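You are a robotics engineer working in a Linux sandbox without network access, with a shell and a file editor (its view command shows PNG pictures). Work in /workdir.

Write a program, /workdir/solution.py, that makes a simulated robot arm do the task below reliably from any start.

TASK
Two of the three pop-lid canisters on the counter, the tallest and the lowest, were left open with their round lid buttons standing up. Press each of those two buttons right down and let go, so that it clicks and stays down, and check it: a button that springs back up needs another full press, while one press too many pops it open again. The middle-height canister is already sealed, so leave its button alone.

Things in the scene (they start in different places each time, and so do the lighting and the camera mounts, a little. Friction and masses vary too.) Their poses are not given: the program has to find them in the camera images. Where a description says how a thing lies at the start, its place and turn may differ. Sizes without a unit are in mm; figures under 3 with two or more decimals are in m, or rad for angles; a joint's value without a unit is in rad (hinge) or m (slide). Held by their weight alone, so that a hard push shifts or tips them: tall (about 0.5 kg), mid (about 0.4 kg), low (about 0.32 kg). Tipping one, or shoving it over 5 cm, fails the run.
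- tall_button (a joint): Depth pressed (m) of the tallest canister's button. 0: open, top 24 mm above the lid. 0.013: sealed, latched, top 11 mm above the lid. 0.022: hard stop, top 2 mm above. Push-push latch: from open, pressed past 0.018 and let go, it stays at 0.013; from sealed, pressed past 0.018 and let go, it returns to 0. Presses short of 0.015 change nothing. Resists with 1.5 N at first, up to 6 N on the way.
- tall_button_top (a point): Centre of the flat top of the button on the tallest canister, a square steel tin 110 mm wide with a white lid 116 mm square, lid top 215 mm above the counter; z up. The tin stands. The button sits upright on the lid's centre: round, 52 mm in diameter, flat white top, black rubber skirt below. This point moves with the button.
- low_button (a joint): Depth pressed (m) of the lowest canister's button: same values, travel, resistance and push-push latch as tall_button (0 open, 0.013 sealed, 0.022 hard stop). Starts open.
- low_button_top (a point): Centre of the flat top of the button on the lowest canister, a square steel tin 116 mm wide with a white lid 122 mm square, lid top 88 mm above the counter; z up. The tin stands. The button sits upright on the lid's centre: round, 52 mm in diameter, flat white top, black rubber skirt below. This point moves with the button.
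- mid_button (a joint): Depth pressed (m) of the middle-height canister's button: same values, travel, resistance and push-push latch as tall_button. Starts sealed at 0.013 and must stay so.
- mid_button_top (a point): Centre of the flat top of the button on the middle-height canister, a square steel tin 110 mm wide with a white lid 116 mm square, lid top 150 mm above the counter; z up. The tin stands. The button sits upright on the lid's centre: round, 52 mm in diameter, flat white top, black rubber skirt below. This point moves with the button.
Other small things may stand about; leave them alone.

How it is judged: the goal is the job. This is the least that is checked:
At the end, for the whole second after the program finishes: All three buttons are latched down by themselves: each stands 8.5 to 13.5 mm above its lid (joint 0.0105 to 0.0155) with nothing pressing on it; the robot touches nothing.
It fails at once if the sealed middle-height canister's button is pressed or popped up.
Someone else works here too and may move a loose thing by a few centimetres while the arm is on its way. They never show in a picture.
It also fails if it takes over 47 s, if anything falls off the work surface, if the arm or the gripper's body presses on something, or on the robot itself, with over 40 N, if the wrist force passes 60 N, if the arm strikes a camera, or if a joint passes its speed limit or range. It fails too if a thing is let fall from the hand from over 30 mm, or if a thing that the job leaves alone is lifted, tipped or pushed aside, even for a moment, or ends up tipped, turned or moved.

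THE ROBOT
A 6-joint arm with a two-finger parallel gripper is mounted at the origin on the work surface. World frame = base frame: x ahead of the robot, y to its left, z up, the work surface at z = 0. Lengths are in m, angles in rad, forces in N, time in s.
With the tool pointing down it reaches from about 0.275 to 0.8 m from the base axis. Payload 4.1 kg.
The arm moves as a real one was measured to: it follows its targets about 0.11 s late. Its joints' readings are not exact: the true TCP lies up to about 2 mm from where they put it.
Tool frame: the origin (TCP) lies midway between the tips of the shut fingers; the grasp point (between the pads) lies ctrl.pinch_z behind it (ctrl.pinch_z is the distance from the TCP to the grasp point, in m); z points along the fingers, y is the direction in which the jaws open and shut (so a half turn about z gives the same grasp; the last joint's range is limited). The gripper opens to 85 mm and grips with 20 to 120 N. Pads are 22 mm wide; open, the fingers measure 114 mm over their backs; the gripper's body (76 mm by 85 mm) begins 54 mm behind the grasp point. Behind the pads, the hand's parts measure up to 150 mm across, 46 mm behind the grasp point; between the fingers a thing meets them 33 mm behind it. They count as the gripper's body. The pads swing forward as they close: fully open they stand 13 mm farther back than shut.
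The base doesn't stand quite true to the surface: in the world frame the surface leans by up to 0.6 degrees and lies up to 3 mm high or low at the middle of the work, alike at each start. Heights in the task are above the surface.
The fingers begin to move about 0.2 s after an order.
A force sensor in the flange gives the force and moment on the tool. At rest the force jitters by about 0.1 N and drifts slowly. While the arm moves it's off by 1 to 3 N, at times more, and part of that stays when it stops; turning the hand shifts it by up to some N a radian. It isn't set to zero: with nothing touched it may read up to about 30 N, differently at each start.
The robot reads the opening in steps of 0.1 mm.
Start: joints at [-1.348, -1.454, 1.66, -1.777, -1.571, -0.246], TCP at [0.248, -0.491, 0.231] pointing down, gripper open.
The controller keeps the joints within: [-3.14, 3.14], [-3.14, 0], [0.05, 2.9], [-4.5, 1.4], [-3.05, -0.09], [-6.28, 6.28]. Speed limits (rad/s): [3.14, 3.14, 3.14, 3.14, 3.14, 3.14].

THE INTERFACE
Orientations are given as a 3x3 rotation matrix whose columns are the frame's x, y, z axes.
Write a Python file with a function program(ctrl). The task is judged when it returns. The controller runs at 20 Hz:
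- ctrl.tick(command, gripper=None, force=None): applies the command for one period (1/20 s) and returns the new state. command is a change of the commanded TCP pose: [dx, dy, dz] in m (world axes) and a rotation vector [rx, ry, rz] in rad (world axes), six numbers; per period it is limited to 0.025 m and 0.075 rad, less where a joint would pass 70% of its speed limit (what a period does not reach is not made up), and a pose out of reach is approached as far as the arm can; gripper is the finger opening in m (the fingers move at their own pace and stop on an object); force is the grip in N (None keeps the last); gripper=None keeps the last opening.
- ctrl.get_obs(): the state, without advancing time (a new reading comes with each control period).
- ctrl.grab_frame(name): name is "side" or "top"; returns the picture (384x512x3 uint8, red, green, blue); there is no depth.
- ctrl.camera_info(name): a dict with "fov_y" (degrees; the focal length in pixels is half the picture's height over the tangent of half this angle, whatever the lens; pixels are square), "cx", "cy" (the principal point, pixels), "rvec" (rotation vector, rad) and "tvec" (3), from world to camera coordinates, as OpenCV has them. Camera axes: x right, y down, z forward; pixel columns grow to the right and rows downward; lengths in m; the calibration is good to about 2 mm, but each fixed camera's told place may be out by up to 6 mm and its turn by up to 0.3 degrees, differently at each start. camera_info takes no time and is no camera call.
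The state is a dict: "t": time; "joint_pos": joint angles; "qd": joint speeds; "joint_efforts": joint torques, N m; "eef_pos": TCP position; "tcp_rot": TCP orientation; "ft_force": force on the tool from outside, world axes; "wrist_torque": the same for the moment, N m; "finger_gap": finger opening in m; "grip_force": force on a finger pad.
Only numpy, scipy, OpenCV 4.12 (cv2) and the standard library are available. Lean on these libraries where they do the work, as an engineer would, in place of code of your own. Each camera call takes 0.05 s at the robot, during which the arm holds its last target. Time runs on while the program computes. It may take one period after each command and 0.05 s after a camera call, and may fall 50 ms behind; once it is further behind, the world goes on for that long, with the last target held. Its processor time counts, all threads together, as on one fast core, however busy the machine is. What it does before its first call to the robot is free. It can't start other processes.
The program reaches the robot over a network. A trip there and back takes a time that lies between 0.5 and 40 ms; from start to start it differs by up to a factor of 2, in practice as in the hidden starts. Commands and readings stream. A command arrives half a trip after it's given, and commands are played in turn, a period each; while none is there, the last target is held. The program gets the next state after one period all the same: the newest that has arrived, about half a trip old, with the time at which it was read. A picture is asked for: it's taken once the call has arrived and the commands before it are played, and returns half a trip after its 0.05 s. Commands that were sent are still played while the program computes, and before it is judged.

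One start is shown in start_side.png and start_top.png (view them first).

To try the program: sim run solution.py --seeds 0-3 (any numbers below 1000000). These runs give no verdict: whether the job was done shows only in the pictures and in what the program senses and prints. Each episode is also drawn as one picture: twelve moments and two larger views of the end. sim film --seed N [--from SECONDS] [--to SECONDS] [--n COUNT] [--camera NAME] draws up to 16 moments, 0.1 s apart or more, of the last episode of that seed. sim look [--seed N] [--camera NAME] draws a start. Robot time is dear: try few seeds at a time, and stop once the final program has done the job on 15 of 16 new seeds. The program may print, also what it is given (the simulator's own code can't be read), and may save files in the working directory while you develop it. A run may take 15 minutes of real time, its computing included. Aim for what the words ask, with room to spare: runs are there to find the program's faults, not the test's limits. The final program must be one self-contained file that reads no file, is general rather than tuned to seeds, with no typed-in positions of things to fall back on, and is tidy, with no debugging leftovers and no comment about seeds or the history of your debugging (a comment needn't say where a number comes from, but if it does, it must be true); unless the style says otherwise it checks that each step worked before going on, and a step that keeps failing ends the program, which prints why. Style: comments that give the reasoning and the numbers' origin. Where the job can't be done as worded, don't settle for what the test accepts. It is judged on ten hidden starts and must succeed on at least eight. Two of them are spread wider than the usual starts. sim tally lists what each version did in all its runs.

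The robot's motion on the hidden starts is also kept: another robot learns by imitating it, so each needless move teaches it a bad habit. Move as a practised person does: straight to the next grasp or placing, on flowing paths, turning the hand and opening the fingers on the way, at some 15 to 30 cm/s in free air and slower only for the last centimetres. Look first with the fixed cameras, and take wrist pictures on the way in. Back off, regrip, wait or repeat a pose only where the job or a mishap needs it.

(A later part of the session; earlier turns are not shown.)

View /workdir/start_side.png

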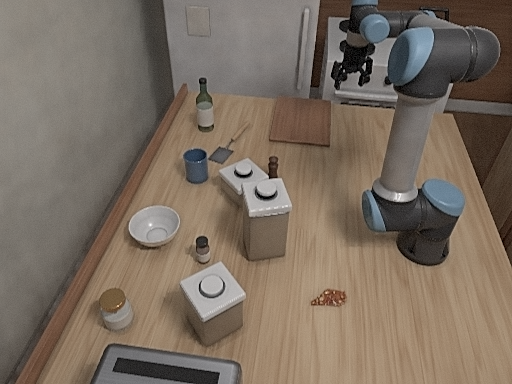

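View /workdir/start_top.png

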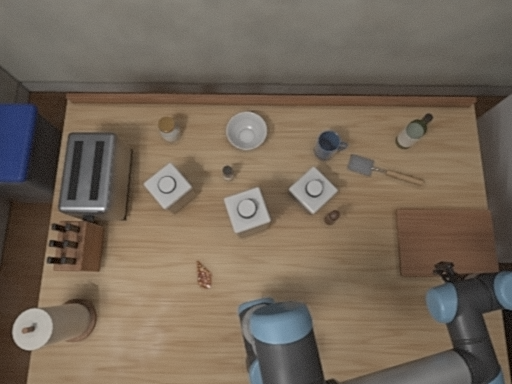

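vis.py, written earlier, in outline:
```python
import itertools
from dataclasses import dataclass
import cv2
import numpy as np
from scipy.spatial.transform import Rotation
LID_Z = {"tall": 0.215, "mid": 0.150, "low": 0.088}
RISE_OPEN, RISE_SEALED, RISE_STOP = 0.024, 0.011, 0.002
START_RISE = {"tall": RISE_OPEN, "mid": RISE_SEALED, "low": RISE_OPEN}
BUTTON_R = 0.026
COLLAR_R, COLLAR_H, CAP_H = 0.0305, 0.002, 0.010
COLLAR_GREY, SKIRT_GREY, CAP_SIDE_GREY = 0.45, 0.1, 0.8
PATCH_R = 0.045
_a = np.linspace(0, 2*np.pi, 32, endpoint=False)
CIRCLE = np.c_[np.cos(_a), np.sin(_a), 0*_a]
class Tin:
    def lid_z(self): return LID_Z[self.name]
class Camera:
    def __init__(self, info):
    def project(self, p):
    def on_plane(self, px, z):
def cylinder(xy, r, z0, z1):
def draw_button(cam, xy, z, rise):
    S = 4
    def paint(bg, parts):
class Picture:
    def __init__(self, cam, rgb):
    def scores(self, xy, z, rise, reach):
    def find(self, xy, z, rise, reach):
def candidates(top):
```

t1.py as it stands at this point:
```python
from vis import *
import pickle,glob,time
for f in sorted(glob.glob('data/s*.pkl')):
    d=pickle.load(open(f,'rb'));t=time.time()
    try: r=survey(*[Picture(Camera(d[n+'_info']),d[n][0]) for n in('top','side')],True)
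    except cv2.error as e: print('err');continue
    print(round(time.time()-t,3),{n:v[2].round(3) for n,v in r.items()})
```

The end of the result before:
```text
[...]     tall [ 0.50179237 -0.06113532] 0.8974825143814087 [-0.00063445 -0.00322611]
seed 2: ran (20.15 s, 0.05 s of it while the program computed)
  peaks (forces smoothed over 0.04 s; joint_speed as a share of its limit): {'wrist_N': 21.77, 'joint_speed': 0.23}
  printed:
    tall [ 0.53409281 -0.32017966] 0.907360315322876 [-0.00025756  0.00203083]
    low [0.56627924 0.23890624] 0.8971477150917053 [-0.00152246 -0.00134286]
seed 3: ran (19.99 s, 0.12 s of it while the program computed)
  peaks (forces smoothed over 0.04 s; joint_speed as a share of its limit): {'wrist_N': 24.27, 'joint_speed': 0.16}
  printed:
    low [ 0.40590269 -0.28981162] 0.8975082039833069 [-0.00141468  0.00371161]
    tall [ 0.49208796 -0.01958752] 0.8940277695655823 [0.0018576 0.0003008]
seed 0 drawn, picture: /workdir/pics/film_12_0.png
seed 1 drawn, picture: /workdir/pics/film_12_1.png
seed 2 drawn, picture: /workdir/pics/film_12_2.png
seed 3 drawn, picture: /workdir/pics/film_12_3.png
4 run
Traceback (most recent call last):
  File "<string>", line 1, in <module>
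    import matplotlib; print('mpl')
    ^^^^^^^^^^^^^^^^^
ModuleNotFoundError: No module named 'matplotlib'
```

```bash
cd /workdir; cat > t2.py <<'E'
from vis import *
import pickle,glob
D=[pickle.load(open(f,'rb')) for f in sorted(glob.glob('data/e*.pkl'))]
im=np.full((1400,1600,3),255,np.uint8);rows=[]
for k,d in enumerate(D):
    r=d['r']
    for j,n in enumerate(['tall','low']):
        L=[l for l in d['log'] if l[0]!='move' and np.linalg.norm(l[1][:2]-r[n][2])<.05]
        f0=np.mean([l[2]['ft_force'][2] for l in L if l[0]=='down'][:4])
        P=lambda z,f:(int(j*800+50+z*1e3*15),int(k*350+300-f*20))
        for f in range(0,14,2):cv2.line(im,P(-.003,f),P(.048,f),(220,220,220))
        for z in range(0,50,5):cv2.line(im,P(z/1e3,-1),P(z/1e3,13),(220,220,220))
        for t,c,o in L:
            z=o['eef_pos'][2]-LID_Z[n]
            if z<.048:cv2.circle(im,P(z,min(o['ft_force'][2]-f0,14)),3,(0,0,255) if t=='up' else (255,0,0),-1)
        if k==0 and j==0:
            for t,c,o in L[35:70]:print(t,round(o['t'],3),round((c[2]-LID_Z[n])*1e3,2),round((o['eef_pos'][2]-LID_Z[n])*1e3,2),(o['ft_force']-[0,0,f0]).round(2))
        for cn,ix in(('top',2),('side',3)):
            cam=Camera(d['info'][cn]);u,v=cam.project(np.r_[r[n][2],LID_Z[n]]).astype(int);row=[];out=[]
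            for tag,o,f in d['frames']:
                if tag.startswith(n):
                    row.append(f[cn][v-45:v+35,u-40:u+40,::-1]);p=Picture(cam,f[cn])
                    out.append('%.2f/%.2f'%(p.find(r[n][ix],LID_Z[n],.024,20)[0],p.find(r[n][ix],LID_Z[n],.011,20)[0]))
            print(k,n,cn,*out);rows.append(np.hstack(row[3:]))
cv2.imwrite('f.png',im);cv2.imwrite('z.png',cv2.resize(np.hstack([np.vstack(rows[:8]),np.vstack(rows[8:])]),None,fx=1.4,fy=1.4))
E
python3 t2.py
```

View /workdir/f.png

View /workdir/z.png

View /workdir/pics/film_12_1.png

```text
down 15.65 12.0 14.7 [ 3.83 -0.53  3.74]
down 15.7 11.0 13.71 [ 3.85 -1.09  3.5 ]
down 15.75 10.0 12.72 [ 3.23 -1.1   3.71]
down 15.8 9.0 11.73 [ 3.21 -1.08  3.66]
down 15.85 8.0 10.74 [ 2.64 -1.01  3.52]
down 15.9 7.5 9.72 [ 2.38 -0.98  2.93]
down 15.95 7.0 8.78 [ 3.03 -1.11  3.77]
down 16.0 6.5 8.07 [ 3.29 -1.42  3.42]
down 16.05 6.0 7.5 [ 2.65 -1.33  3.02]
down 16.1 5.5 6.98 [ 2.76 -0.92  2.88]
down 16.15 5.0 6.46 [ 2.8  -1.08  3.43]
down 16.2 4.5 5.96 [ 2.64 -1.16  3.64]
down 16.25 4.0 5.48 [ 2.68 -1.2   4.11]
down 16.3 3.5 4.96 [ 2.74 -1.31  4.32]
down 16.35 3.0 4.47 [ 2.71 -1.13  3.64]
down 16.4 2.5 3.99 [ 1.96 -1.55  3.99]
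down 16.45 2.0 3.49 [ 2.43 -1.09  4.06]
down 16.5 1.5 3.12 [ 0.69 -0.9  11.43]
hold 16.55 1.5 2.98 [-0.18 -0.62 16.  ]
hold 16.6 1.5 2.91 [-1.43 -0.   18.93]
hold 16.65 1.5 2.9 [-1.32 -0.25 19.92]
hold 16.7 1.5 2.89 [-1.31 -0.23 20.17]
up 16.75 3.0 2.9 [-1.28 -0.35 19.82]
up 16.8 4.5 3.06 [ 0.19 -0.3  13.95]
up 16.85 6.0 3.46 [ 2.53 -0.87  2.45]
up 16.9 7.5 4.22 [ 2.51 -0.65  2.18]
up 16.95 9.0 5.48 [ 2.36 -0.32  2.7 ]
up 17.0 10.5 6.91 [ 2.86 -0.85  2.21]
up 17.05 12.0 8.37 [ 2.97 -0.42  2.34]
up 17.1 13.5 9.86 [ 3.23 -0.54  2.09]
up 17.15 15.0 11.35 [ 3.63 -0.52  0.94]
up 17.2 16.5 12.82 [ 4.92 -0.33 -0.44]
up 17.25 18.0 14.27 [ 4.59 -1.23 -0.98]
up 17.3 19.5 15.75 [ 4.81 -1.19 -0.82]
up 17.35 21.0 17.24 [ 4.7  -1.13 -0.38]
0 tall top 0.77/0.67 0.76/0.66 0.76/0.66 0.76/0.66 0.73/0.64 0.69/0.59 0.43/0.34 0.23/0.16 0.27/0.18 0.25/0.17 0.22/0.16 0.26/0.17
0 tall side 0.91/0.57 0.91/0.57 0.91/0.57 0.91/0.57 0.91/0.57 0.89/0.56 0.90/0.56 0.89/0.55 0.89/0.55 0.89/0.55 0.51/0.67 0.55/0.79
0 low top 0.74/0.71 0.74/0.71 0.75/0.71 0.75/0.72 0.75/0.71 0.72/0.68 0.71/0.67 0.76/0.72 0.22/0.19 0.20/0.15 0.20/0.14 0.21/0.15
0 low side 0.90/0.55 0.91/0.55 0.90/0.55 0.91/0.55 0.90/0.55 0.90/0.54 0.89/0.54 0.88/0.53 0.88/0.53 0.88/0.54 0.58/0.76 0.60/0.84
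1 tall top 0.80/0.72 0.80/0.72 0.80/0.72 0.80/0.72 0.80/0.72 0.78/0.68 0.17/0.14 0.33/0.24 0.33/0.24 0.32/0.23 0.36/0.24 0.32/0.23
1 tall side 0.94/0.65 0.94/0.65 0.94/0.65 0.94/0.65 0.94/0.65 0.93/0.65 0.93/0.65 0.93/0.66 0.93/0.65 0.93/0.65 0.44/0.43 0.63/0.87
1 low top 0.87/0.76 0.87/0.76 0.87/0.76 0.87/0.77 0.87/0.77 0.87/0.76 0.88/0.76 0.57/0.48 0.27/0.17 0.26/0.17 0.23/0.17 0.24/0.16
1 low side 0.95/0.57 0.95/0.57 0.95/0.57 0.95/0.57 0.95/0.57 0.95/0.57 0.95/0.57 0.95/0.57 0.95/0.57 0.95/0.57 0.51/0.70 0.57/0.89
2 tall top 0.73/0.76 0.74/0.76 0.72/0.75 0.70/0.70 0.69/0.71 0.60/0.62 0.16/0.15 0.15/0.15 0.22/0.21 0.18/0.18 0.15/0.15 0.15/0.15
2 tall side 0.91/0.59 0.90/0.60 0.90/0.62 0.90/0.63 0.90/0.62 0.89/0.61 0.91/0.62 0.91/0.62 0.91/0.56 0.91/0.56 0.50/0.68 0.58/0.82
2 low top 0.84/0.78 0.85/0.78 0.85/0.77 0.87/0.79 0.86/0.76 0.85/0.75 0.86/0.73 0.59/0.44 0.26/0.18 0.24/0.16 0.24/0.17 0.25/0.17
2 low side 0.88/0.55 0.89/0.55 0.89/0.55 0.89/0.55 0.89/0.54 0.88/0.54 0.89/0.53 0.87/0.53 0.87/0.52 0.86/0.52 0.81/0.55 0.81/0.74
3 tall top 0.85/0.70 0.85/0.70 0.85/0.69 0.82/0.66 0.80/0.64 0.81/0.66 0.83/0.69 0.76/0.61 0.54/0.42 0.46/0.37 0.19/0.16 0.29/0.29
3 tall side 0.91/0.52 0.91/0.53 0.91/0.52 0.90/0.53 0.89/0.52 0.89/0.52 0.90/0.52 0.90/0.52 0.90/0.52 0.89/0.52 0.48/0.79 0.49/0.82
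3 low top 0.81/0.62 0.81/0.62 0.81/0.62 0.81/0.62 0.80/0.61 0.79/0.59 0.30/0.30 0.37/0.25 0.38/0.23 0.37/0.22 0.38/0.24 0.34/0.21
3 low side 0.88/0.62 0.88/0.62 0.88/0.62 0.88/0.62 0.87/0.62 0.88/0.62 0.87/0.62 0.87/0.61 0.86/0.61 0.89/0.62 0.44/0.39 0.64/0.75
```

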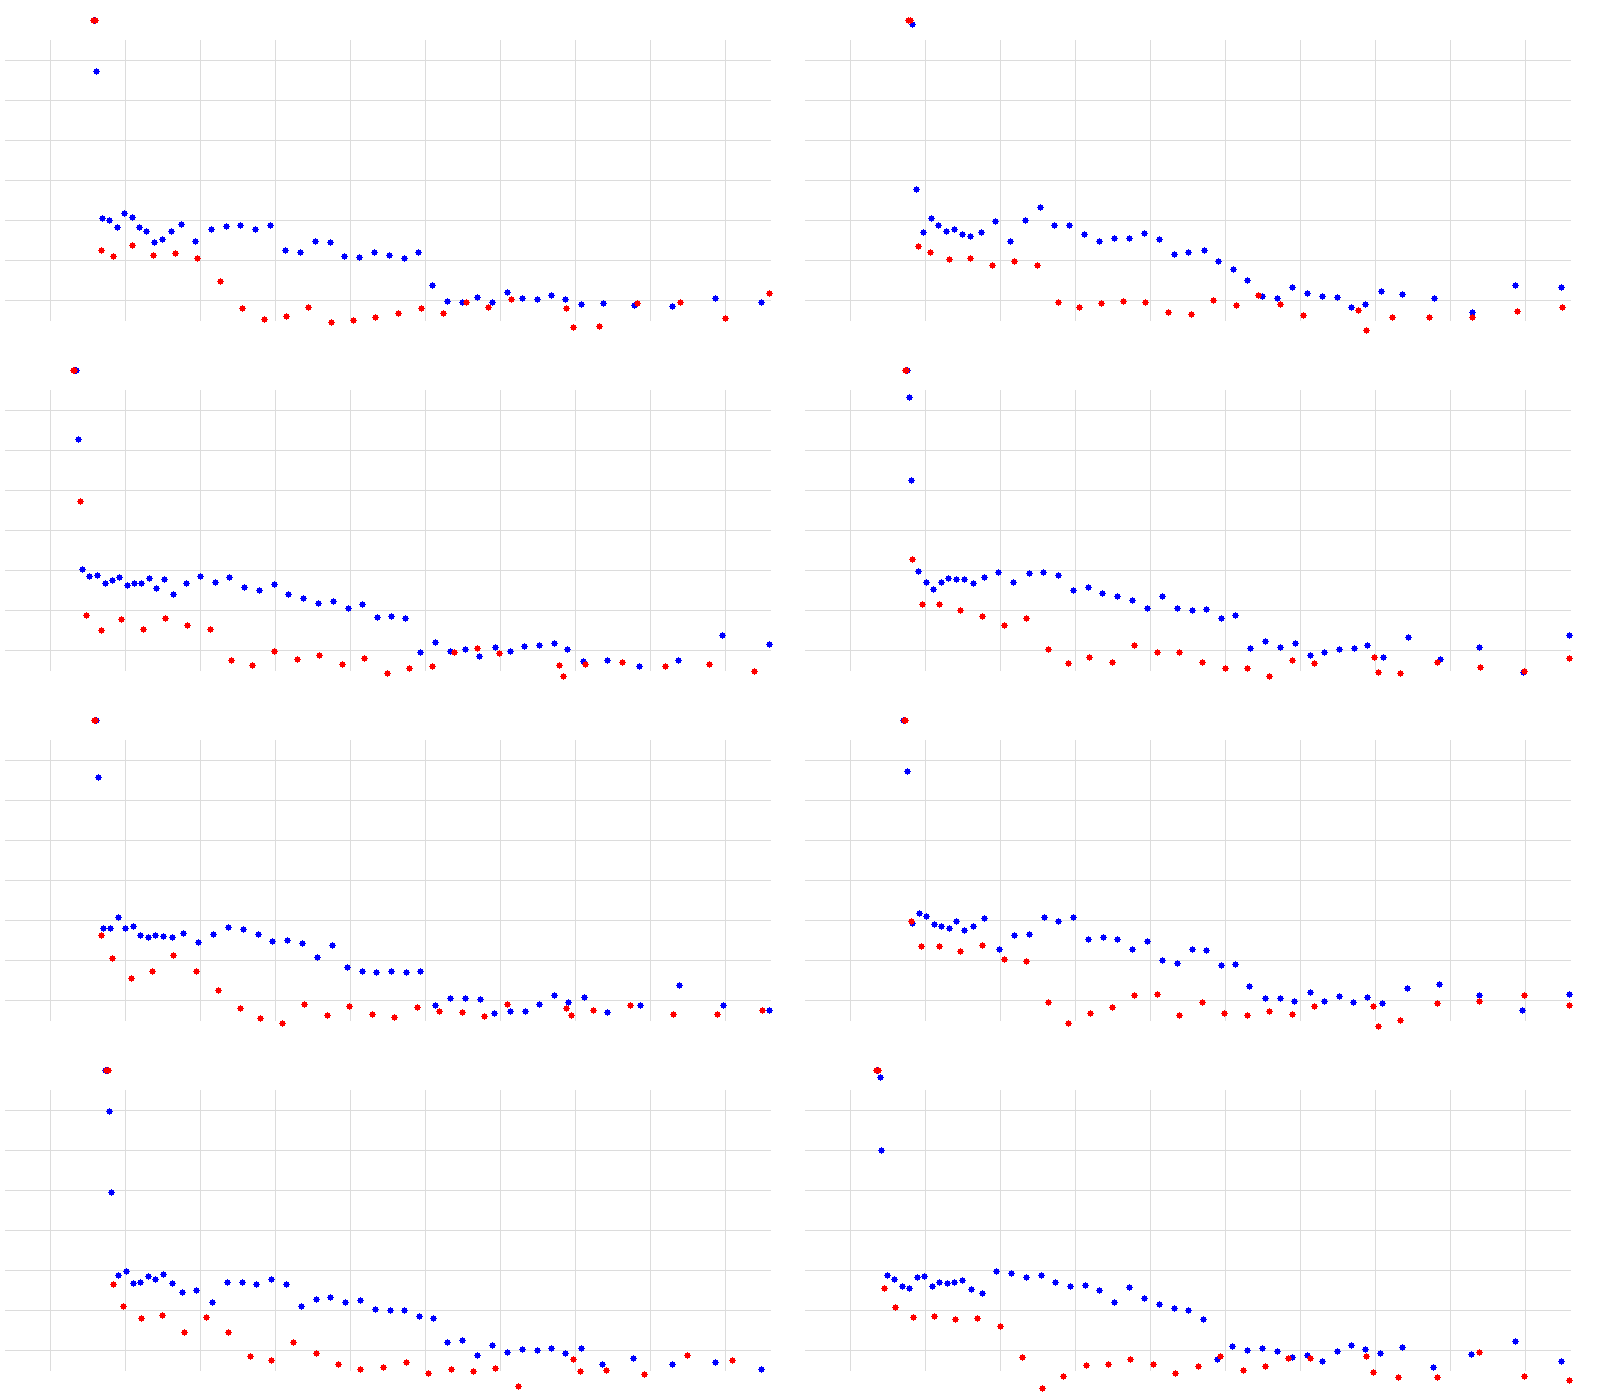

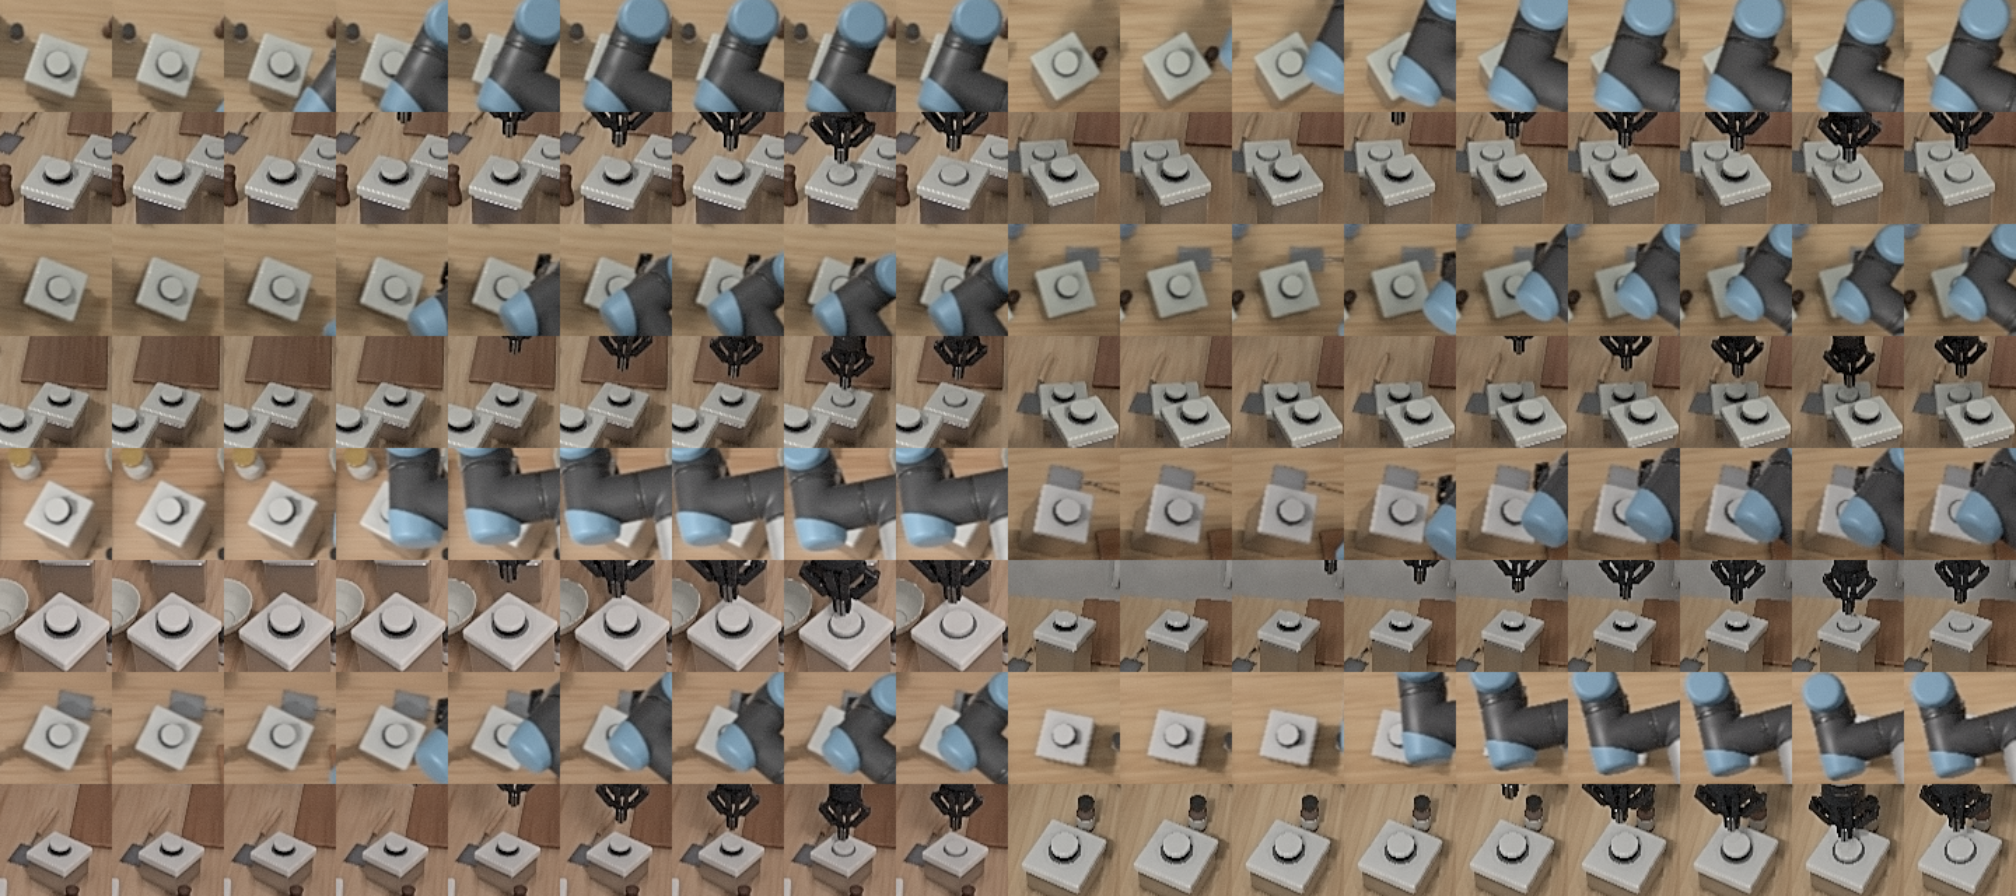

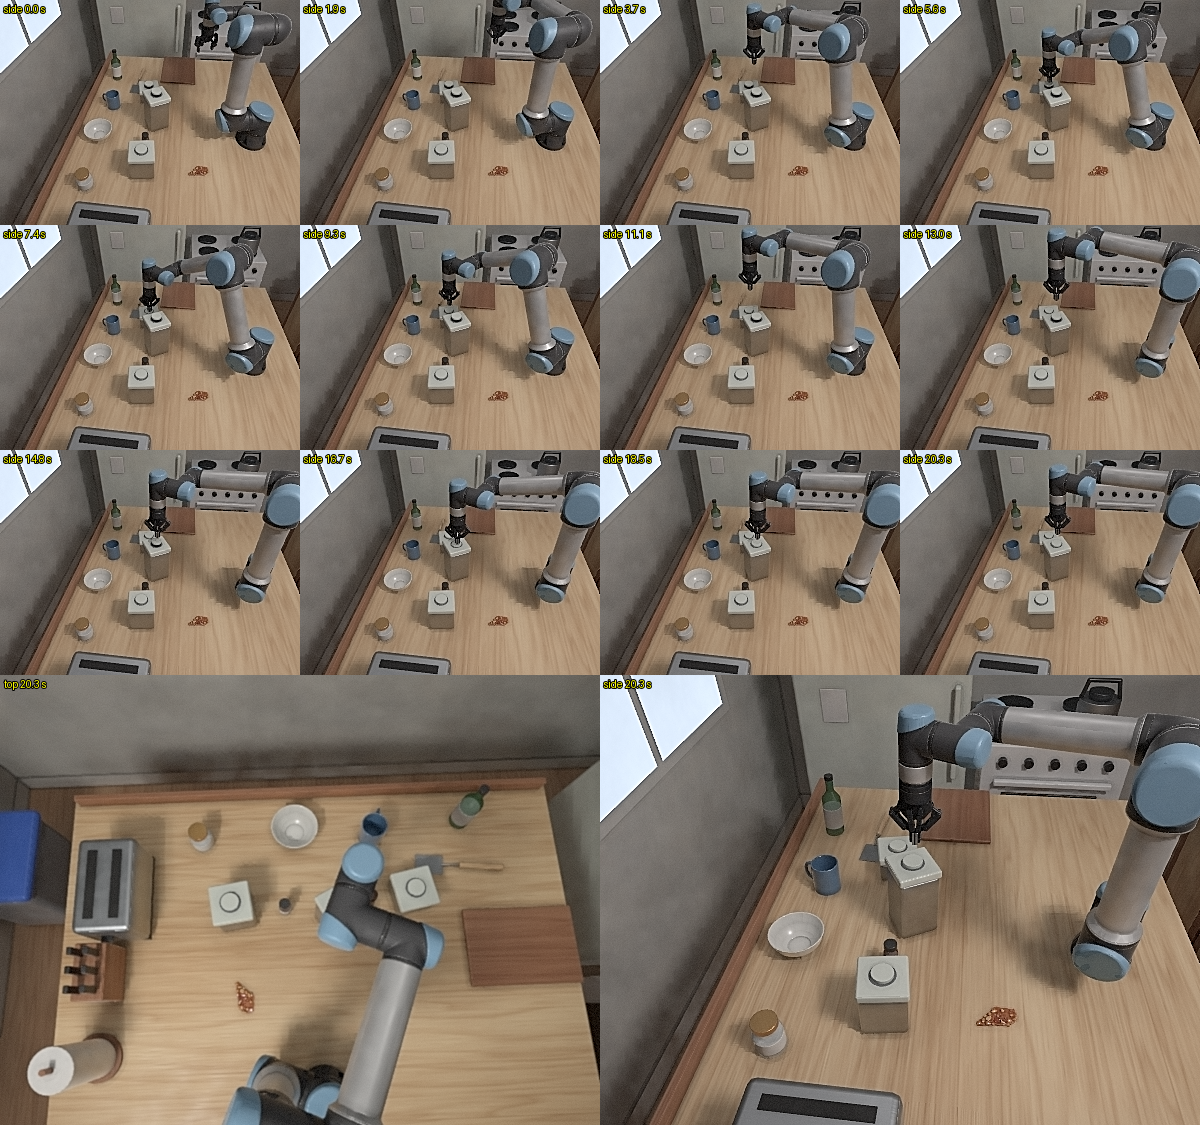

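```bash
cd /workdir; cat > solution.py <<'E'
"""Seal the tallest and the lowest of three pop-lid tins.

The buttons are found by matching a drawn model in both fixed cameras. The two
views agree only at a tin's true height, which tells the tins apart. Each open
button is then pressed to its hard stop with the shut fingertips, let go, and
checked: by sight, or by feel where the side camera cannot see it.

Units are m, s, N and rad. A "rise" is a height above a tin's lid.
"""
import itertools
from dataclasses import dataclass, field

import cv2
import numpy as np

cv2.setNumThreads(1)  # The time of all threads counts, so more would gain nothing.

# Sizes from the task description.
LID_Z = {"tall": 0.215, "mid": 0.150, "low": 0.088}
LID_HALF_WIDTH = 0.058
BUTTON_R = 0.026
RISE_OPEN, RISE_SEALED, RISE_STOP = 0.024, 0.011, 0.002
START_RISE = {"tall": RISE_OPEN, "mid": RISE_SEALED, "low": RISE_OPEN}
PERIOD = 0.05
IMAGE_HEIGHT = 384

# A button's look, rounded from a fit to camera pictures: a grey collar on the
# lid, the black skirt, and a white cap. Greys are shares of the lid's white.
COLLAR_R, COLLAR_H, CAP_H = 0.0305, 0.002, 0.010
COLLAR_GREY, SKIRT_GREY, CAP_SIDE_GREY = 0.45, 0.1, 0.8
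PATCH_R = 0.045  # This disc lies within the lid, so the tin's turn doesn't matter.

# In sample pictures buttons scored 0.7 to 0.95 and clutter about 0.4 or less.
SCORE_POSSIBLE, SCORE_SURE = 0.45, 0.65
STATE_MARGIN = 0.15  # From the side, the true state led the other by about 0.3.
CAMERA_SLACK_PX = 7  # Two cameras, each out by up to 6 mm and 0.3 degrees.
STILL_PX = 1.5       # A match this near the last one is the same place.
MAX_SHIFT = 0.08     # A generous reading of "moved by a few centimetres".

# Motion. The speed in free air is within the 15 to 30 cm/s asked for.
TRAVEL_SPEED, ACCELERATION, TURN_RATE = 0.28, 0.7, 0.9
LOOK_SPEED = 0.06    # Slow enough that the hold for a picture is no jolt.
FEEL_SPEED = 0.03    # Up to this speed the force was measured good to about 0.5 N.
STOP_SPEED = 0.01    # Meeting the hard stop at this speed gave about 20 N (limit 60).
LOOK_RISE = 0.07     # From here up the fingers clear the button in the side view.
FEEL_RISE = 0.036    # 12 mm over an open button; heights may be out by HEIGHT_SLACK.
HEIGHT_SLACK = 0.008  # Surface offset 3 mm, its lean 3 mm, joint readings 2 mm.
HEADROOM = 0.035     # Kept between the fingertips and a button they pass over.
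KEEP_OFF = 0.21      # Half a lid's diagonal (86 mm), half the hand (75), a shift (50).

# Forces.
SPRING_FORCE = 1.1   # Half of the least felt with a button some 7 mm down.
STOP_FORCE = 10.0    # Above the button's 6 N plus 3 N of sensor error.
BUMP_FORCE = 20.0    # Far above the sensor's error in motion, half the 40 N limit.

MAX_TRIES = 4
LAST_START = 38.0    # A press begun later might not end within the 47 s allowed.

_ANGLES = np.linspace(0, 2 * np.pi, 32, endpoint=False)
CIRCLE = np.c_[np.cos(_ANGLES), np.sin(_ANGLES), np.zeros_like(_ANGLES)]


class JobFailed(Exception):
    """A step cannot be done; the message says why."""


@dataclass(eq=False)
class Tin:
    name: str
    xy: np.ndarray
    rise: float                # The button's state: RISE_OPEN or RISE_SEALED.
    bias: dict = field(default_factory=dict)  # Per camera: seen place minus xy.
    z_error: float = 0.0       # Lid height as felt, minus the nominal one.
    tries: int = 0
    bottomed: bool = False     # The button has been down to its hard stop.

    @property
    def lid_z(self):
        return LID_Z[self.name]

    def seen_by(self, camera):
        """Where the tin appears to be, given this camera's calibration error."""
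        return self.xy + self.bias.get(camera.name, 0.0)


# ------------------------------------------------------------------- seeing

class Camera:
    """Pinhole model of a fixed camera."""

    def __init__(self, name, info):
        self.name = name
        self.focal = IMAGE_HEIGHT / 2 / np.tan(np.radians(info["fov_y"]) / 2)
        self.centre = np.array([info["cx"], info["cy"]])
        self.rot = cv2.Rodrigues(np.asarray(info["rvec"], float))[0]
        self.place = -self.rot.T @ np.ravel(info["tvec"])

    def project(self, points):
        local = (points - self.place) @ self.rot.T
        return self.focal * local[..., :2] / local[..., 2:] + self.centre

    def on_plane(self, pixel, z):
        """The xy at which a pixel's ray reaches height z."""
        ray = self.rot.T @ np.r_[(pixel - self.centre) / self.focal, 1.0]
        return (self.place + ray * (z - self.place[2]) / ray[2])[:2]

    def pixels(self, length, point):
        """How many pixels a length at this point spans at most."""
        return int(np.ceil(self.focal * length / (self.rot[2] @ (point - self.place))))


def cylinder(xy, radius, bottom, top):
    return np.vstack([CIRCLE * radius + [*xy, bottom], CIRCLE * radius + [*xy, top]])


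def draw_button(camera, xy, lid_z, rise):
    """A button as the camera would see it: grey patch, mask, top left pixel."""
    fine, bits = 4, 4  # Drawn oversampled, as the collar is about a pixel wide.
    outline = camera.project(cylinder(xy, PATCH_R, lid_z, lid_z))
    corner = np.floor(outline.min(0)).astype(int)
    width, height = np.ceil(outline.max(0)).astype(int) - corner + 1

    def paint(background, parts):
        image = np.full((height * fine, width * fine), background, np.float32)
        for radius, bottom, top, grey in parts:
            rim = camera.project(cylinder(xy, radius, lid_z + bottom, lid_z + top))
            rim = np.round(((rim - corner + 0.5) * fine - 0.5) * 2**bits).astype(np.int32)
            cv2.fillConvexPoly(image, cv2.convexHull(rim), grey, shift=bits)
        return cv2.resize(image, (width, height), interpolation=cv2.INTER_AREA)

    cap_bottom = max(rise - CAP_H, COLLAR_H)
    patch = paint(1.0, [(COLLAR_R, 0.0, COLLAR_H, COLLAR_GREY),
                        (BUTTON_R, COLLAR_H, cap_bottom, SKIRT_GREY),
                        (BUTTON_R, cap_bottom, rise, CAP_SIDE_GREY),
                        (BUTTON_R, rise, rise, 1.0)])
    mask = paint(0.0, [(PATCH_R, 0.0, 0.0, 1.0)])
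    return cv2.GaussianBlur(patch, (0, 0), 0.5), mask, corner  # Fitted blur: half a pixel.


@dataclass
class Match:
    score: float
    pixel: np.ndarray  # The lid's centre in the picture,
    xy: np.ndarray     # and in the world, at the height that was assumed.


class Picture:
    """A new frame from one camera, in which buttons can be sought."""

    def __init__(self, ctrl, name):
        self.camera = Camera(name, ctrl.camera_info(name))
        grey = cv2.cvtColor(ctrl.grab_frame(name), cv2.COLOR_RGB2GRAY)
        self.grey = (grey.astype(np.float32) + 1) / 256  # Never 0: it is divided by.

    def matches(self, xy, lid_z, rise, reach):
        """Likely buttons within `reach` pixels of a place, the best first."""
        patch, mask, corner = draw_button(self.camera, xy, lid_z, rise)
        low = np.maximum(corner - reach, 0)
        high = np.maximum(corner + patch.shape[::-1] + reach, 0)
        window = self.grey[low[1]:high[1], low[0]:high[0]]
        if np.any(np.less(window.shape, patch.shape)):
            return []

        # Score 2 cov / (var + var), with picture and model each divided by its
        # mean. The light's strength drops out but the contrast has to fit, which
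        # rejects wood grain and tells a black skirt from the grey collar.
        weight = mask / mask.sum()
        model = patch / (patch * weight).sum() - 1
        mean = cv2.matchTemplate(window, weight, cv2.TM_CCORR)
        variance = cv2.matchTemplate(window**2, weight, cv2.TM_CCORR) / mean**2 - 1
        covariance = cv2.matchTemplate(window, model * weight, cv2.TM_CCORR) / mean
        score = 2 * covariance / (variance + (model**2 * weight).sum())

        peaks = (score == cv2.dilate(score, np.ones((9, 9)))) & (score > SCORE_POSSIBLE)
        origin = self.camera.project(np.r_[xy, lid_z]) - corner + low
        found = []
        for row, column in np.argwhere(peaks):
            pixel = origin + (column, row)
            found.append(Match(score[row, column], pixel, self.camera.on_plane(pixel, lid_z)))
        return sorted(found, key=lambda match: -match.score)


def belongs_to_another(camera, pixel, tin, tins):
    """Whether a pixel shows a lid that hides `tin`, or a lower tin's button.

    From the side, two tins' buttons can appear only a few pixels apart.
    """
    for other in tins:
        radius = LID_HALF_WIDTH if other.lid_z > tin.lid_z else BUTTON_R
        offset = camera.on_plane(pixel, other.lid_z) - other.seen_by(camera)
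        if other is not tin and np.linalg.norm(offset) < radius:
            return True
    return False


def candidates(top, side, name):
    """Places where the named tin may be, as (top match, side matches)."""
    lid_z, rise = LID_Z[name], START_RISE[name]
    # A button's look changes with the line of sight, so the area that the arm
    # reaches is searched in tiles, each with a model drawn for it.
    tile, found = 0.2, []
    for xy in itertools.product(np.arange(0.1, 0.8, tile) + 0.05, np.arange(-0.7, 0.8, tile)):
        if np.hypot(*xy) < 0.8 + tile / 2:
            found += top.matches(xy, lid_z, rise, top.camera.pixels(0.6 * tile, np.r_[xy, lid_z]))
    distinct = []
    for match in sorted(found, key=lambda match: -match.score):
        if all(np.linalg.norm(match.xy - kept.xy) > LID_HALF_WIDTH for kept in distinct):
            distinct.append(match)
    return [(match, side.matches(match.xy, lid_z, rise, CAMERA_SLACK_PX))
            for match in distinct[:5]]  # Three buttons, and room for two impostors.


def identify(top, side):
    """The three tins that best explain both pictures, or None if in doubt."""
    best_score, best = 0.0, None
    for choice in itertools.product(*(candidates(top, side, name) for name in LID_Z)):
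        tins = [Tin(name, above.xy, START_RISE[name]) for name, (above, _) in zip(LID_Z, choice)]
        if any(np.linalg.norm(a.xy - b.xy) < 0.1 for a, b in itertools.combinations(tins, 2)):
            continue  # Tins 110 mm wide can't stand this close.
        score, disagreement = 0.0, {}
        for tin, (above, beside) in zip(tins, choice):
            score += above.score
            if (beside and beside[0].score > SCORE_SURE
                    and not belongs_to_another(side.camera, beside[0].pixel, tin, tins)):
                score += beside[0].score
                disagreement[tin] = beside[0].xy - above.xy
        # One tin may be hidden from the side: two proven heights settle the third.
        if len(disagreement) >= 2 and score > best_score:
            best_score, best = score, (tins, disagreement)
    if best is None:
        return None

    # What the cameras disagree by is calibration error. The top one gets two
    # thirds of the say, because a slanting view magnifies the side one's error.
    tins, disagreement = best
    usual = np.median(list(disagreement.values()), axis=0)
    for tin in tins:
        tin.xy = tin.xy + usual / 3
        tin.bias = {"top": -usual / 3, "side": disagreement.get(tin, usual) - usual / 3}
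    return tins


def find_tins(ctrl):
    for _ in range(MAX_TRIES):
        tins = identify(Picture(ctrl, "top"), Picture(ctrl, "side"))
        if tins:
            return tins
    raise JobFailed("the three tins could not be told apart in the pictures")


def sight(picture, tin, tins):
    """Seek a known tin again. Returns (its shift, its rise), None where unsure."""
    camera = picture.camera
    xy = tin.seen_by(camera)
    centre = np.r_[xy, tin.lid_z]
    # The old place comes first, so a look-alike can't draw off an unmoved tin.
    for reach in (3, camera.pixels(MAX_SHIFT, centre)):
        best = {}
        for rise in (RISE_OPEN, RISE_SEALED):
            for match in picture.matches(xy, tin.lid_z, rise, reach):
                # A peak on the search's rim may be the flank of one beyond it.
                inside = np.abs(match.pixel - camera.project(centre)).max() < reach - 0.5
                if (inside and np.linalg.norm(match.xy - xy) < MAX_SHIFT
                        and not belongs_to_another(camera, match.pixel, tin, tins)):
                    best.setdefault(rise, match)
        ranked = sorted(best, key=lambda rise: -best[rise].score)
        if ranked and best[ranked[0]].score > SCORE_SURE:
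            match = best[ranked[0]]
            moved = np.linalg.norm(match.pixel - camera.project(centre)) > STILL_PX
            clear = len(ranked) == 1 or match.score - best[ranked[1]].score > STATE_MARGIN
            return (match.xy - xy) * moved, ranked[0] if clear else None
    return None, None


def look_again(ctrl, target, tins):
    """Update the tins' places. Returns {tin: rise or None} for those seen.

    The side camera sees under the hand, and only it shows a button's state well.
    The top picture is taken only if something has moved or the target is hidden.
    """
    side = Picture(ctrl, "side")
    sights = {tin: sight(side, tin, tins) for tin in tins}
    seen = {tin: rise for tin, (shift, rise) in sights.items() if shift is not None}
    if target in seen and not any(sights[tin][0].any() for tin in seen):
        return seen

    # From above no tin hides another, so that view has the first word on places.
    seen = {}
    for picture in (Picture(ctrl, "top"), side):
        for tin in tins:
            shift, rise = sight(picture, tin, tins)
            if shift is not None:
                if tin not in seen:
                    tin.xy = tin.xy + shift
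                seen[tin] = rise if picture is side else None
    return seen


# ------------------------------------------------------------------- moving

def plan_path(start, goal, tins):
    """Points along a low arch that clears the tins and comes down on the goal."""
    span = np.linalg.norm(goal[:2] - start[:2])
    line = np.linspace(start, goal, 60)
    if span < MAX_SHIFT:
        return line  # A correction over one lid needs no arch.

    # Round each tin is a zone that the fingertips enter only from above. It
    # shrinks where the path has to begin or end beside the tin, below its top.
    zones = []
    for tin in tins:
        floor = tin.lid_z + RISE_OPEN + HEADROOM
        gaps = [np.linalg.norm(end[:2] - tin.xy) - 0.02 for end in (start, goal) if end[2] < floor]
        radius = min([KEEP_OFF, *gaps])
        if np.linalg.norm(line[:, :2] - tin.xy, axis=1).min() < radius:
            zones.append((tin.xy, radius, floor))
    # The 15 mm leave room for the bends.
    crown = max([start[2], goal[2], *(floor for _, _, floor in zones)]) + 0.015

    def bend(end, far_end):
        """The widest parabola from one end up to the crown that clears the zones."""
        u = np.linspace(0, 1, 40)[:, None]
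        for share in (0.49, 0.4, 0.3, 0.2, 0.12, 0.06):
            level = np.r_[end[:2] + share * (far_end - end)[:2], crown]
            arc = (1 - u)**2 * end + 2 * u * (1 - u) * np.r_[end[:2], crown] + u**2 * level
            if not any(np.any((np.linalg.norm(arc[:, :2] - xy, axis=1) < radius)
                              & (arc[:, 2] < floor)) for xy, radius, floor in zones):
                break
        return arc

    up, down = bend(start, goal), bend(goal, start)[::-1]
    return np.vstack([up, np.linspace(up[-1], down[0], 20)[1:-1], down])


def time_path(path, first_speed, last_speed):
    """When to pass each point, with acceleration limited along and across the path."""
    steps = np.diff(path, axis=0)
    lengths = np.linalg.norm(steps, axis=1)
    turning = np.linalg.norm(np.diff(steps / lengths[:, None], axis=0), axis=1)
    radii = (lengths[1:] + lengths[:-1]) / 2 / (turning + 1e-9)
    limits = np.r_[first_speed, np.minimum(TRAVEL_SPEED, np.sqrt(ACCELERATION * radii)), last_speed]
    along = np.r_[0, np.cumsum(lengths)]
    speeds = np.sqrt(limits**2 + 2 * ACCELERATION * np.abs(along[:, None] - along)).min(axis=1)
    return np.r_[0, np.cumsum(2 * lengths / (speeds[1:] + speeds[:-1]))]


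class Arm:
    """Moves the shut, downward-pointing fingers and keeps the commanded place."""

    def __init__(self, ctrl):
        self.ctrl = ctrl
        self.state = ctrl.get_obs()
        self.target = np.array(self.state["eef_pos"], float)
        self.speed = 0.0

    def step(self, move, turn=0.0):
        # A moderate grip makes the two fingertips one firm pusher.
        self.state = self.ctrl.tick([*move, 0.0, 0.0, turn], gripper=0.0, force=40.0)
        self.target = self.target + move
        self.speed = np.linalg.norm(move) / PERIOD

    def travel(self, goal, tins, turn=0.0):
        """Move through free air, turning the hand about the vertical on the way."""
        distance = np.linalg.norm(goal - self.target)
        if distance < 0.002:
            return
        path = plan_path(self.target, goal, tins)
        # An arch carries on from the lift and into the press; a correction can't.
        ends = (self.speed, LOOK_SPEED) if distance > MAX_SHIFT else (0.0, 0.0)
        times = time_path(path, *ends)
        ticks = int(np.ceil(max(times[-1], 1.5 * abs(turn) / TURN_RATE) / PERIOD))
        phase = np.linspace(0, 1, ticks + 1)
        points = np.column_stack([np.interp(phase * times[-1], times, axis) for axis in path.T])
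        turns = np.diff(turn * phase**2 * (3 - 2 * phase))  # Peaks at 1.5 times its mean rate.
        free_force = np.array(self.state["ft_force"])
        for point, part in zip(points[1:], turns):
            self.step(point - self.target, part)
            if np.linalg.norm(self.state["ft_force"] - free_force) > BUMP_FORCE:
                self.step(self.state["eef_pos"] - self.target)  # Stop pushing.
                raise JobFailed("the hand bumped into something on its way")


def turn_for(arm, tin, tins):
    """The least turn that puts the hand's narrow side to a near, taller tin."""
    offsets = [other.xy - tin.xy for other in tins if other.lid_z > tin.lid_z]
    nearest = min(offsets, key=np.linalg.norm, default=None)
    if nearest is None or np.linalg.norm(nearest) > KEEP_OFF:
        return 0.0
    narrow = np.asarray(arm.state["tcp_rot"])[:2, 0]
    angle = np.arctan2(nearest[1], nearest[0]) - np.arctan2(narrow[1], narrow[0])
    return (angle + np.pi / 2) % np.pi - np.pi / 2


# ----------------------------------------------------------------- pressing

def press(arm, tin):
    """Push an open button to its hard stop. Returns whether it got there."""
    lid_z = tin.lid_z + tin.z_error
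    forces, zero, on_spring = [], arm.state["ft_force"][2], False
    while (aim := arm.target[2] - lid_z) > RISE_STOP - HEIGHT_SLACK:
        speed = np.interp(aim, [RISE_STOP + 0.005, RISE_SEALED, FEEL_RISE, FEEL_RISE + 0.012],
                          [STOP_SPEED, FEEL_SPEED, FEEL_SPEED, LOOK_SPEED])
        arm.step([0.0, 0.0, -speed * PERIOD])
        rise = arm.state["eef_pos"][2] - lid_z
        forces.append(arm.state["ft_force"][2])

        if forces[-1] - zero > STOP_FORCE:
            if rise > RISE_STOP + HEIGHT_SLACK:
                return False  # Too high for the hard stop: something is in the way.
            tin.z_error += rise - RISE_STOP
            return True
        if rise > RISE_OPEN + 0.005:
            zero = np.median(forces[-7:])  # The sensor wanders, so zero it late.
        on_spring = on_spring or np.mean(forces[-3:]) - zero > SPRING_FORCE
        # No spring 8 mm down: the button is sealed already, or isn't here. Even
        # with the arm's lag (4 mm) this stops short of popping a sealed one.
        if rise < RISE_OPEN - 0.008 and not on_spring:
            return False
    return False


def let_go(arm, tin):
    """Lift to the looking height. Returns whether the latch was felt to hold."""
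    lid_z = tin.lid_z + tin.z_error
    samples = []
    while (left := tin.lid_z + LOOK_RISE - arm.target[2]) > 1e-6:
        speed = np.interp(arm.target[2] - lid_z, [FEEL_RISE, FEEL_RISE + 0.008],
                          [FEEL_SPEED, LOOK_SPEED])
        arm.step([0.0, 0.0, left / np.ceil(left / (speed * PERIOD))])
        samples.append((arm.state["eef_pos"][2] - lid_z, arm.state["ft_force"][2]))

    # The spring pushes on the rising fingers with about 2 N as far as the button
    # follows them. Between the sealed and open heights the force is therefore
    # like that in free air if it latched, and like that lower down if it didn't.
    bands = [[force for rise, force in samples if low + 0.002 < rise < high - 0.002]
             for low, high in ((RISE_STOP, RISE_SEALED), (RISE_SEALED, RISE_OPEN),
                               (RISE_OPEN, FEEL_RISE))]
    if not all(bands):
        return False
    pressed, between, free = map(np.median, bands)
    return between - free < 0.35 * (pressed - free)


def step_aside_and_look(arm, tin, tins):
    """Find a lost tin by taking the arm out of the top camera's way."""
    # Swinging 0.22 m about the base takes the wrist off the lid in that picture.
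    radius = np.linalg.norm(tin.xy)
    bearing = np.arctan2(tin.xy[1], tin.xy[0]) - 0.22 / radius
    height = max(LID_Z.values()) + LOOK_RISE
    arm.travel(np.array([radius * np.cos(bearing), radius * np.sin(bearing), height]), tins)
    if not any(tin in look_again(arm.ctrl, tin, tins) for _ in range(MAX_TRIES)):
        raise JobFailed(f"the {tin.name} tin can no longer be found")


def approach(arm, tin, tins):
    """Bring the fingers over a button, following it if it is moved meanwhile."""
    for _ in range(MAX_TRIES):
        arm.travel(np.r_[tin.xy, tin.lid_z + LOOK_RISE], tins, turn_for(arm, tin, tins))
        # A hidden tin keeps its last place; the press will feel if it isn't there.
        look_again(arm.ctrl, tin, tins)
        if np.linalg.norm(tin.xy - arm.target[:2]) < BUTTON_R / 4:
            return
    raise JobFailed(f"the {tin.name} tin keeps moving")


def try_to_seal(arm, tin, tins):
    """Press one button once, and note the state it is left in."""
    approach(arm, tin, tins)
    bottomed = press(arm, tin)
    felt_latch = let_go(arm, tin)
    seen = look_again(arm.ctrl, tin, tins)

    if seen.get(tin) is not None:
        tin.rise = seen[tin]
    elif bottomed:
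        tin.rise = RISE_SEALED if felt_latch else RISE_OPEN
    elif tin.bottomed:
        tin.rise = RISE_SEALED  # Pressed home before, and now not standing up.
    elif tin not in seen:
        step_aside_and_look(arm, tin, tins)
    tin.bottomed = tin.bottomed or bottomed

    for other in tins:  # The same look shows if an earlier button has come up since.
        if other.bottomed and seen.get(other) == RISE_OPEN:
            other.rise = RISE_OPEN
    print(f"{tin.name} button, try {tin.tries}:",
          "sealed" if tin.rise == RISE_SEALED else "not sealed",
          "(seen)" if seen.get(tin) is not None else "(felt)")


def program(ctrl):
    try:
        tins = find_tins(ctrl)
        arm = Arm(ctrl)
        while still_open := [tin for tin in tins if tin.rise == RISE_OPEN]:
            tin = min(still_open, key=lambda tin: np.linalg.norm(tin.xy - arm.target[:2]))
            if tin.tries == MAX_TRIES:
                raise JobFailed(f"the {tin.name} button is still up after {MAX_TRIES} tries")
            if arm.state["t"] > LAST_START:
                raise JobFailed(f"no time is left to press the {tin.name} button")
            tin.tries += 1
            try_to_seal(arm, tin, tins)
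        print("Both buttons are latched down.")
    except JobFailed as reason:
        print(f"Stopped: {reason}.")
E
cat > t3.py <<'E'
from solution import *
import pickle,glob,time
class C:
    def __init__(s,i,f):s.i=i;s.f=f
    def camera_info(s,n):return s.i[n]
    def grab_frame(s,n):return s.f[n]
if __name__=='__main__':
  for f in sorted(glob.glob('data/s*.pkl')):
    d=pickle.load(open(f,'rb'));c=C({n:d[n+'_info'] for n in('top','side')},{n:d[n][0] for n in('top','side')});t=time.time()
    T=find_tins(c);print(round(time.time()-t,3),[(x.name,x.xy.round(3),(x.bias['side']*1e3).round()) for x in T])
    for n in LID_Z:print('    ',n,['%.2f/%.2f'%(a.score,b[0].score if b else 0) for a,b in candidates(Picture(c,'top'),Picture(c,'side'),n)])
  for f in sorted(glob.glob('data/e*.pkl')):
    d=pickle.load(open(f,'rb'));T=find_tins(C(d['info'],d['frames'][0][2]))
    for tag,o,fr in d['frames']:
        c=C(d['info'],fr);t=time.time();out=[]
        for cn in('side','top'):
            for x in T:
                s,r=sight(Picture(c,cn),x,T);out.append('-' if s is None else (str((s*1e3).round()) if s.any() else '')+{None:'?',.024:'O',.011:'S'}[r])
        print(tag,*out,round(time.time()-t,3),end=' | ')
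    print()
E
python3 t3.py
```

```text
0.06 [('tall', array([ 0.491, -0.02 ]), array([0., 0.])), ('mid', array([0.615, 0.198]), array([-3., -0.])), ('low', array([ 0.406, -0.288]), array([ 0., -6.]))]
     tall ['0.84/0.93', '0.83/0.00', '0.69/0.00', '0.60/0.00', '0.50/0.00']
     mid ['0.91/0.86', '0.75/0.00', '0.55/0.00', '0.50/0.00', '0.48/0.00']
     low ['0.88/0.00', '0.72/0.90', '0.64/0.00', '0.63/0.00', '0.52/0.00']
0.049 [('tall', array([ 0.535, -0.318]), array([-1.,  4.])), ('mid', array([ 0.481, -0.083]), array([2., 3.])), ('low', array([0.566, 0.239]), array([1., 5.]))]
     tall ['0.86/0.00', '0.85/0.95', '0.74/0.00', '0.53/0.00', '0.51/0.00']
     mid ['0.86/0.87', '0.66/0.00', '0.64/0.00']
     low ['0.84/0.93', '0.80/0.00', '0.72/0.00', '0.55/0.00', '0.55/0.00']
0.048 [('tall', array([0.609, 0.253]), array([-7.,  0.])), ('mid', array([ 0.671, -0.042]), array([-6.,  2.])), ('low', array([ 0.529, -0.314]), array([-4.,  4.]))]
     tall ['0.86/0.91', '0.80/0.00', '0.66/0.00', '0.65/0.00', '0.54/0.00']
     mid ['0.88/0.89', '0.80/0.00', '0.63/0.00']
     low ['0.84/0.94', '0.74/0.00', '0.64/0.00', '0.56/0.00', '0.52/0.00']
0.05 [('tall', array([ 0.499, -0.06 ]), array([ 5., -9.])), ('mid', array([0.536, 0.253]), array([ 3., -8.])), ('low', array([ 0.573, -0.296]), array([ 3., -7.]))]
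     tall ['0.81/0.00', '0.72/0.93', '0.70/0.00', '0.67/0.00', '0.48/0.00']
     mid ['0.92/0.87', '0.78/0.00', '0.65/0.00', '0.61/0.00']
     low ['0.86/0.92', '0.76/0.00', '0.72/0.00', '0.51/0.00', '0.51/0.86']
0.048 [('tall', array([ 0.497, -0.246]), array([ 4., -4.])), ('mid', array([0.525, 0.262]), array([-1., -2.])), ('low', array([0.433, 0.028]), array([-2., -3.]))]
     tall ['0.76/0.93', '0.67/0.00', '0.62/0.00', '0.53/0.00', '0.50/0.00']
     mid ['0.87/0.86', '0.72/0.00', '0.62/0.00']
     low ['0.87/0.95', '0.76/0.00', '0.65/0.00', '0.52/0.00', '0.52/0.00']
0.048 [('tall', array([0.392, 0.28 ]), array([-0.,  2.])), ('mid', array([ 0.473, -0.212]), array([ 0., -1.])), ('low', array([0.52 , 0.066]), array([2., 3.]))]
     tall ['0.79/0.89', '0.74/0.00', '0.65/0.00', '0.50/0.00', '0.47/0.00']
     mid ['0.88/0.79', '0.83/0.00', '0.66/0.00']
     low ['0.73/0.51', '0.71/0.91', '0.64/0.00', '0.51/0.00', '0.48/0.00']
0.051 [('tall', array([0.503, 0.263]), array([1., 2.])), ('mid', array([0.54 , 0.077]), array([-1.,  3.])), ('low', array([ 0.634, -0.24 ]), array([ 3., -1.]))]
     tall ['0.88/0.00', '0.87/0.00', '0.87/0.90', '0.63/0.00', '0.49/0.00']
     mid ['0.88/0.82', '0.75/0.00', '0.58/0.00', '0.46/0.00']
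     low ['0.88/0.00', '0.87/0.92', '0.78/0.00', '0.53/0.00', '0.49/0.47']
0.05 [('tall', array([0.502, 0.292]), array([-1.,  4.])), ('mid', array([ 0.489, -0.298]), array([ 4., -1.])), ('low', array([ 0.44 , -0.002]), array([-0.,  3.]))]
     tall ['0.81/0.95', '0.76/0.00', '0.68/0.00', '0.53/0.00', '0.51/0.00']
     mid ['0.89/0.90', '0.82/0.00', '0.58/0.00', '0.50/0.00']
     low ['0.84/0.95', '0.70/0.00', '0.67/0.47', '0.55/0.00', '0.52/0.00']
start O S O ? ? ? 0.011 | low way O S O ? ? ? 0.01 | low way O S O ? ? ? 0.01 | low way O S O ? ? ? 0.01 | low way O S O ? ? ? 0.01 | low way O S O ? ? ? 0.01 | low way O S O ? ? ? 0.01 | low way O S O ? ? ? 0.011 | low way O S O ? ? ? 0.01 | low way O S O ? ? - 0.011 | low way O S O ? ? - 0.011 | low up1 O S S ? ? - 0.011 | low up2 O S S ? ? - 0.011 | tall way O S S ? ? - 0.011 | tall way O S S ? ? - 0.011 | tall way O S S ? ? - 0.011 | tall way O S S ? ? - 0.011 | tall way O S S ? ? - 0.011 | tall way O S S ? ? - 0.011 | tall way O S S - ? - 0.012 | tall way O S S - ? - 0.012 | tall way O S S - ? - 0.012 | tall way O S S - ? - 0.012 | tall up1 S S ? - ? - 0.012 | tall up2 S S S - ? - 0.012 | 
start O S O ? S ? 0.011 | low way O S O ? S ? 0.011 | low way O S O ? S ? 0.01 | low way O S O ? S ? 0.01 | low way O S O ? S ? 0.01 | low way O S O ? S ? 0.011 | low way O S O ? S ? 0.011 | low way O S O ? S ? 0.01 | low way O S O ? S ? 0.01 | low way O S O ? S - 0.011 | low way O S O ? S - 0.011 | low up1 O S S ? S - 0.011 | low up2 O S S ? S - 0.011 | tall way O S S ? S - 0.011 | tall way O S S ? S - 0.011 | tall way O S S ? S - 0.011 | tall way O S S ? S - 0.011 | tall way O S S ? - - 0.012 | tall way O S S ? - S 0.012 | tall way O - S - - S 0.013 | tall way O - S - S S 0.012 | tall way O - S - S S 0.012 | tall way O - S - S S 0.012 | tall up1 - - - - S S 0.013 | tall up2 S - S - S S 0.012 | 
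start O ? O ? S ? 0.011 | low way O ? O ? S ? 0.01 | low way O ? O ? S ? 0.01 | low way O ? O ? S ? 0.01 | low way O ? O ? S ? 0.01 | low way O ? O ? S ? 0.01 | low way O ? O ? S ? 0.01 | low way O ? O ? S O 0.01 | low way O ? O ? S ? 0.01 | low way O ? O ? S - 0.011 | low way O ? O ? S - 0.011 | low up1 O ? - ? S - 0.012 | low up2 O ? ? ? S - 0.011 | tall way O ? ? ? S - 0.011 | tall way O ? ? ? S - 0.011 | tall way O ? ? ? S - 0.011 | tall way O ? ? ? S - 0.011 | tall way O ? S ? S - 0.011 | tall way O ? S - S - 0.012 | tall way O ? S - S S 0.011 | tall way O ? S - S S 0.011 | tall way O ? S - S S 0.012 | tall way O ? S - S S 0.011 | tall up1 S ? - - S S 0.011 | tall up2 S ? S - S S 0.011 | 
start O S O ? ? O 0.011 | tall way O S O ? ? O 0.01 | tall way O S O ? ? O 0.01 | tall way O S O ? ? O 0.01 | tall way O S O ? ? O 0.01 | tall way O S O ? ? O 0.01 | tall way O S O ? ? O 0.01 | tall way O S O ? ? O 0.01 | tall way O S O ? ? O 0.01 | tall way O S O ? ? O 0.01 | tall way O S O ? ? O 0.011 | tall up1 S S O - ? O 0.011 | tall up2 S S O - ? O 0.011 | low way S S O - ? O 0.012 | low way S S O - ? O 0.011 | low way S S O - ? O 0.011 | low way S S O - ? O 0.011 | low way - S O - - O 0.013 | low way ? S O ? - O 0.011 | low way - ? O ? - - 0.012 | low way - ? O ? ? - 0.012 | low way - - O ? ? - 0.013 | low way - - O ? ? - 0.013 | low up1 S - - ? ? - 0.013 | low up2 - - ? ? ? - 0.013 |
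```

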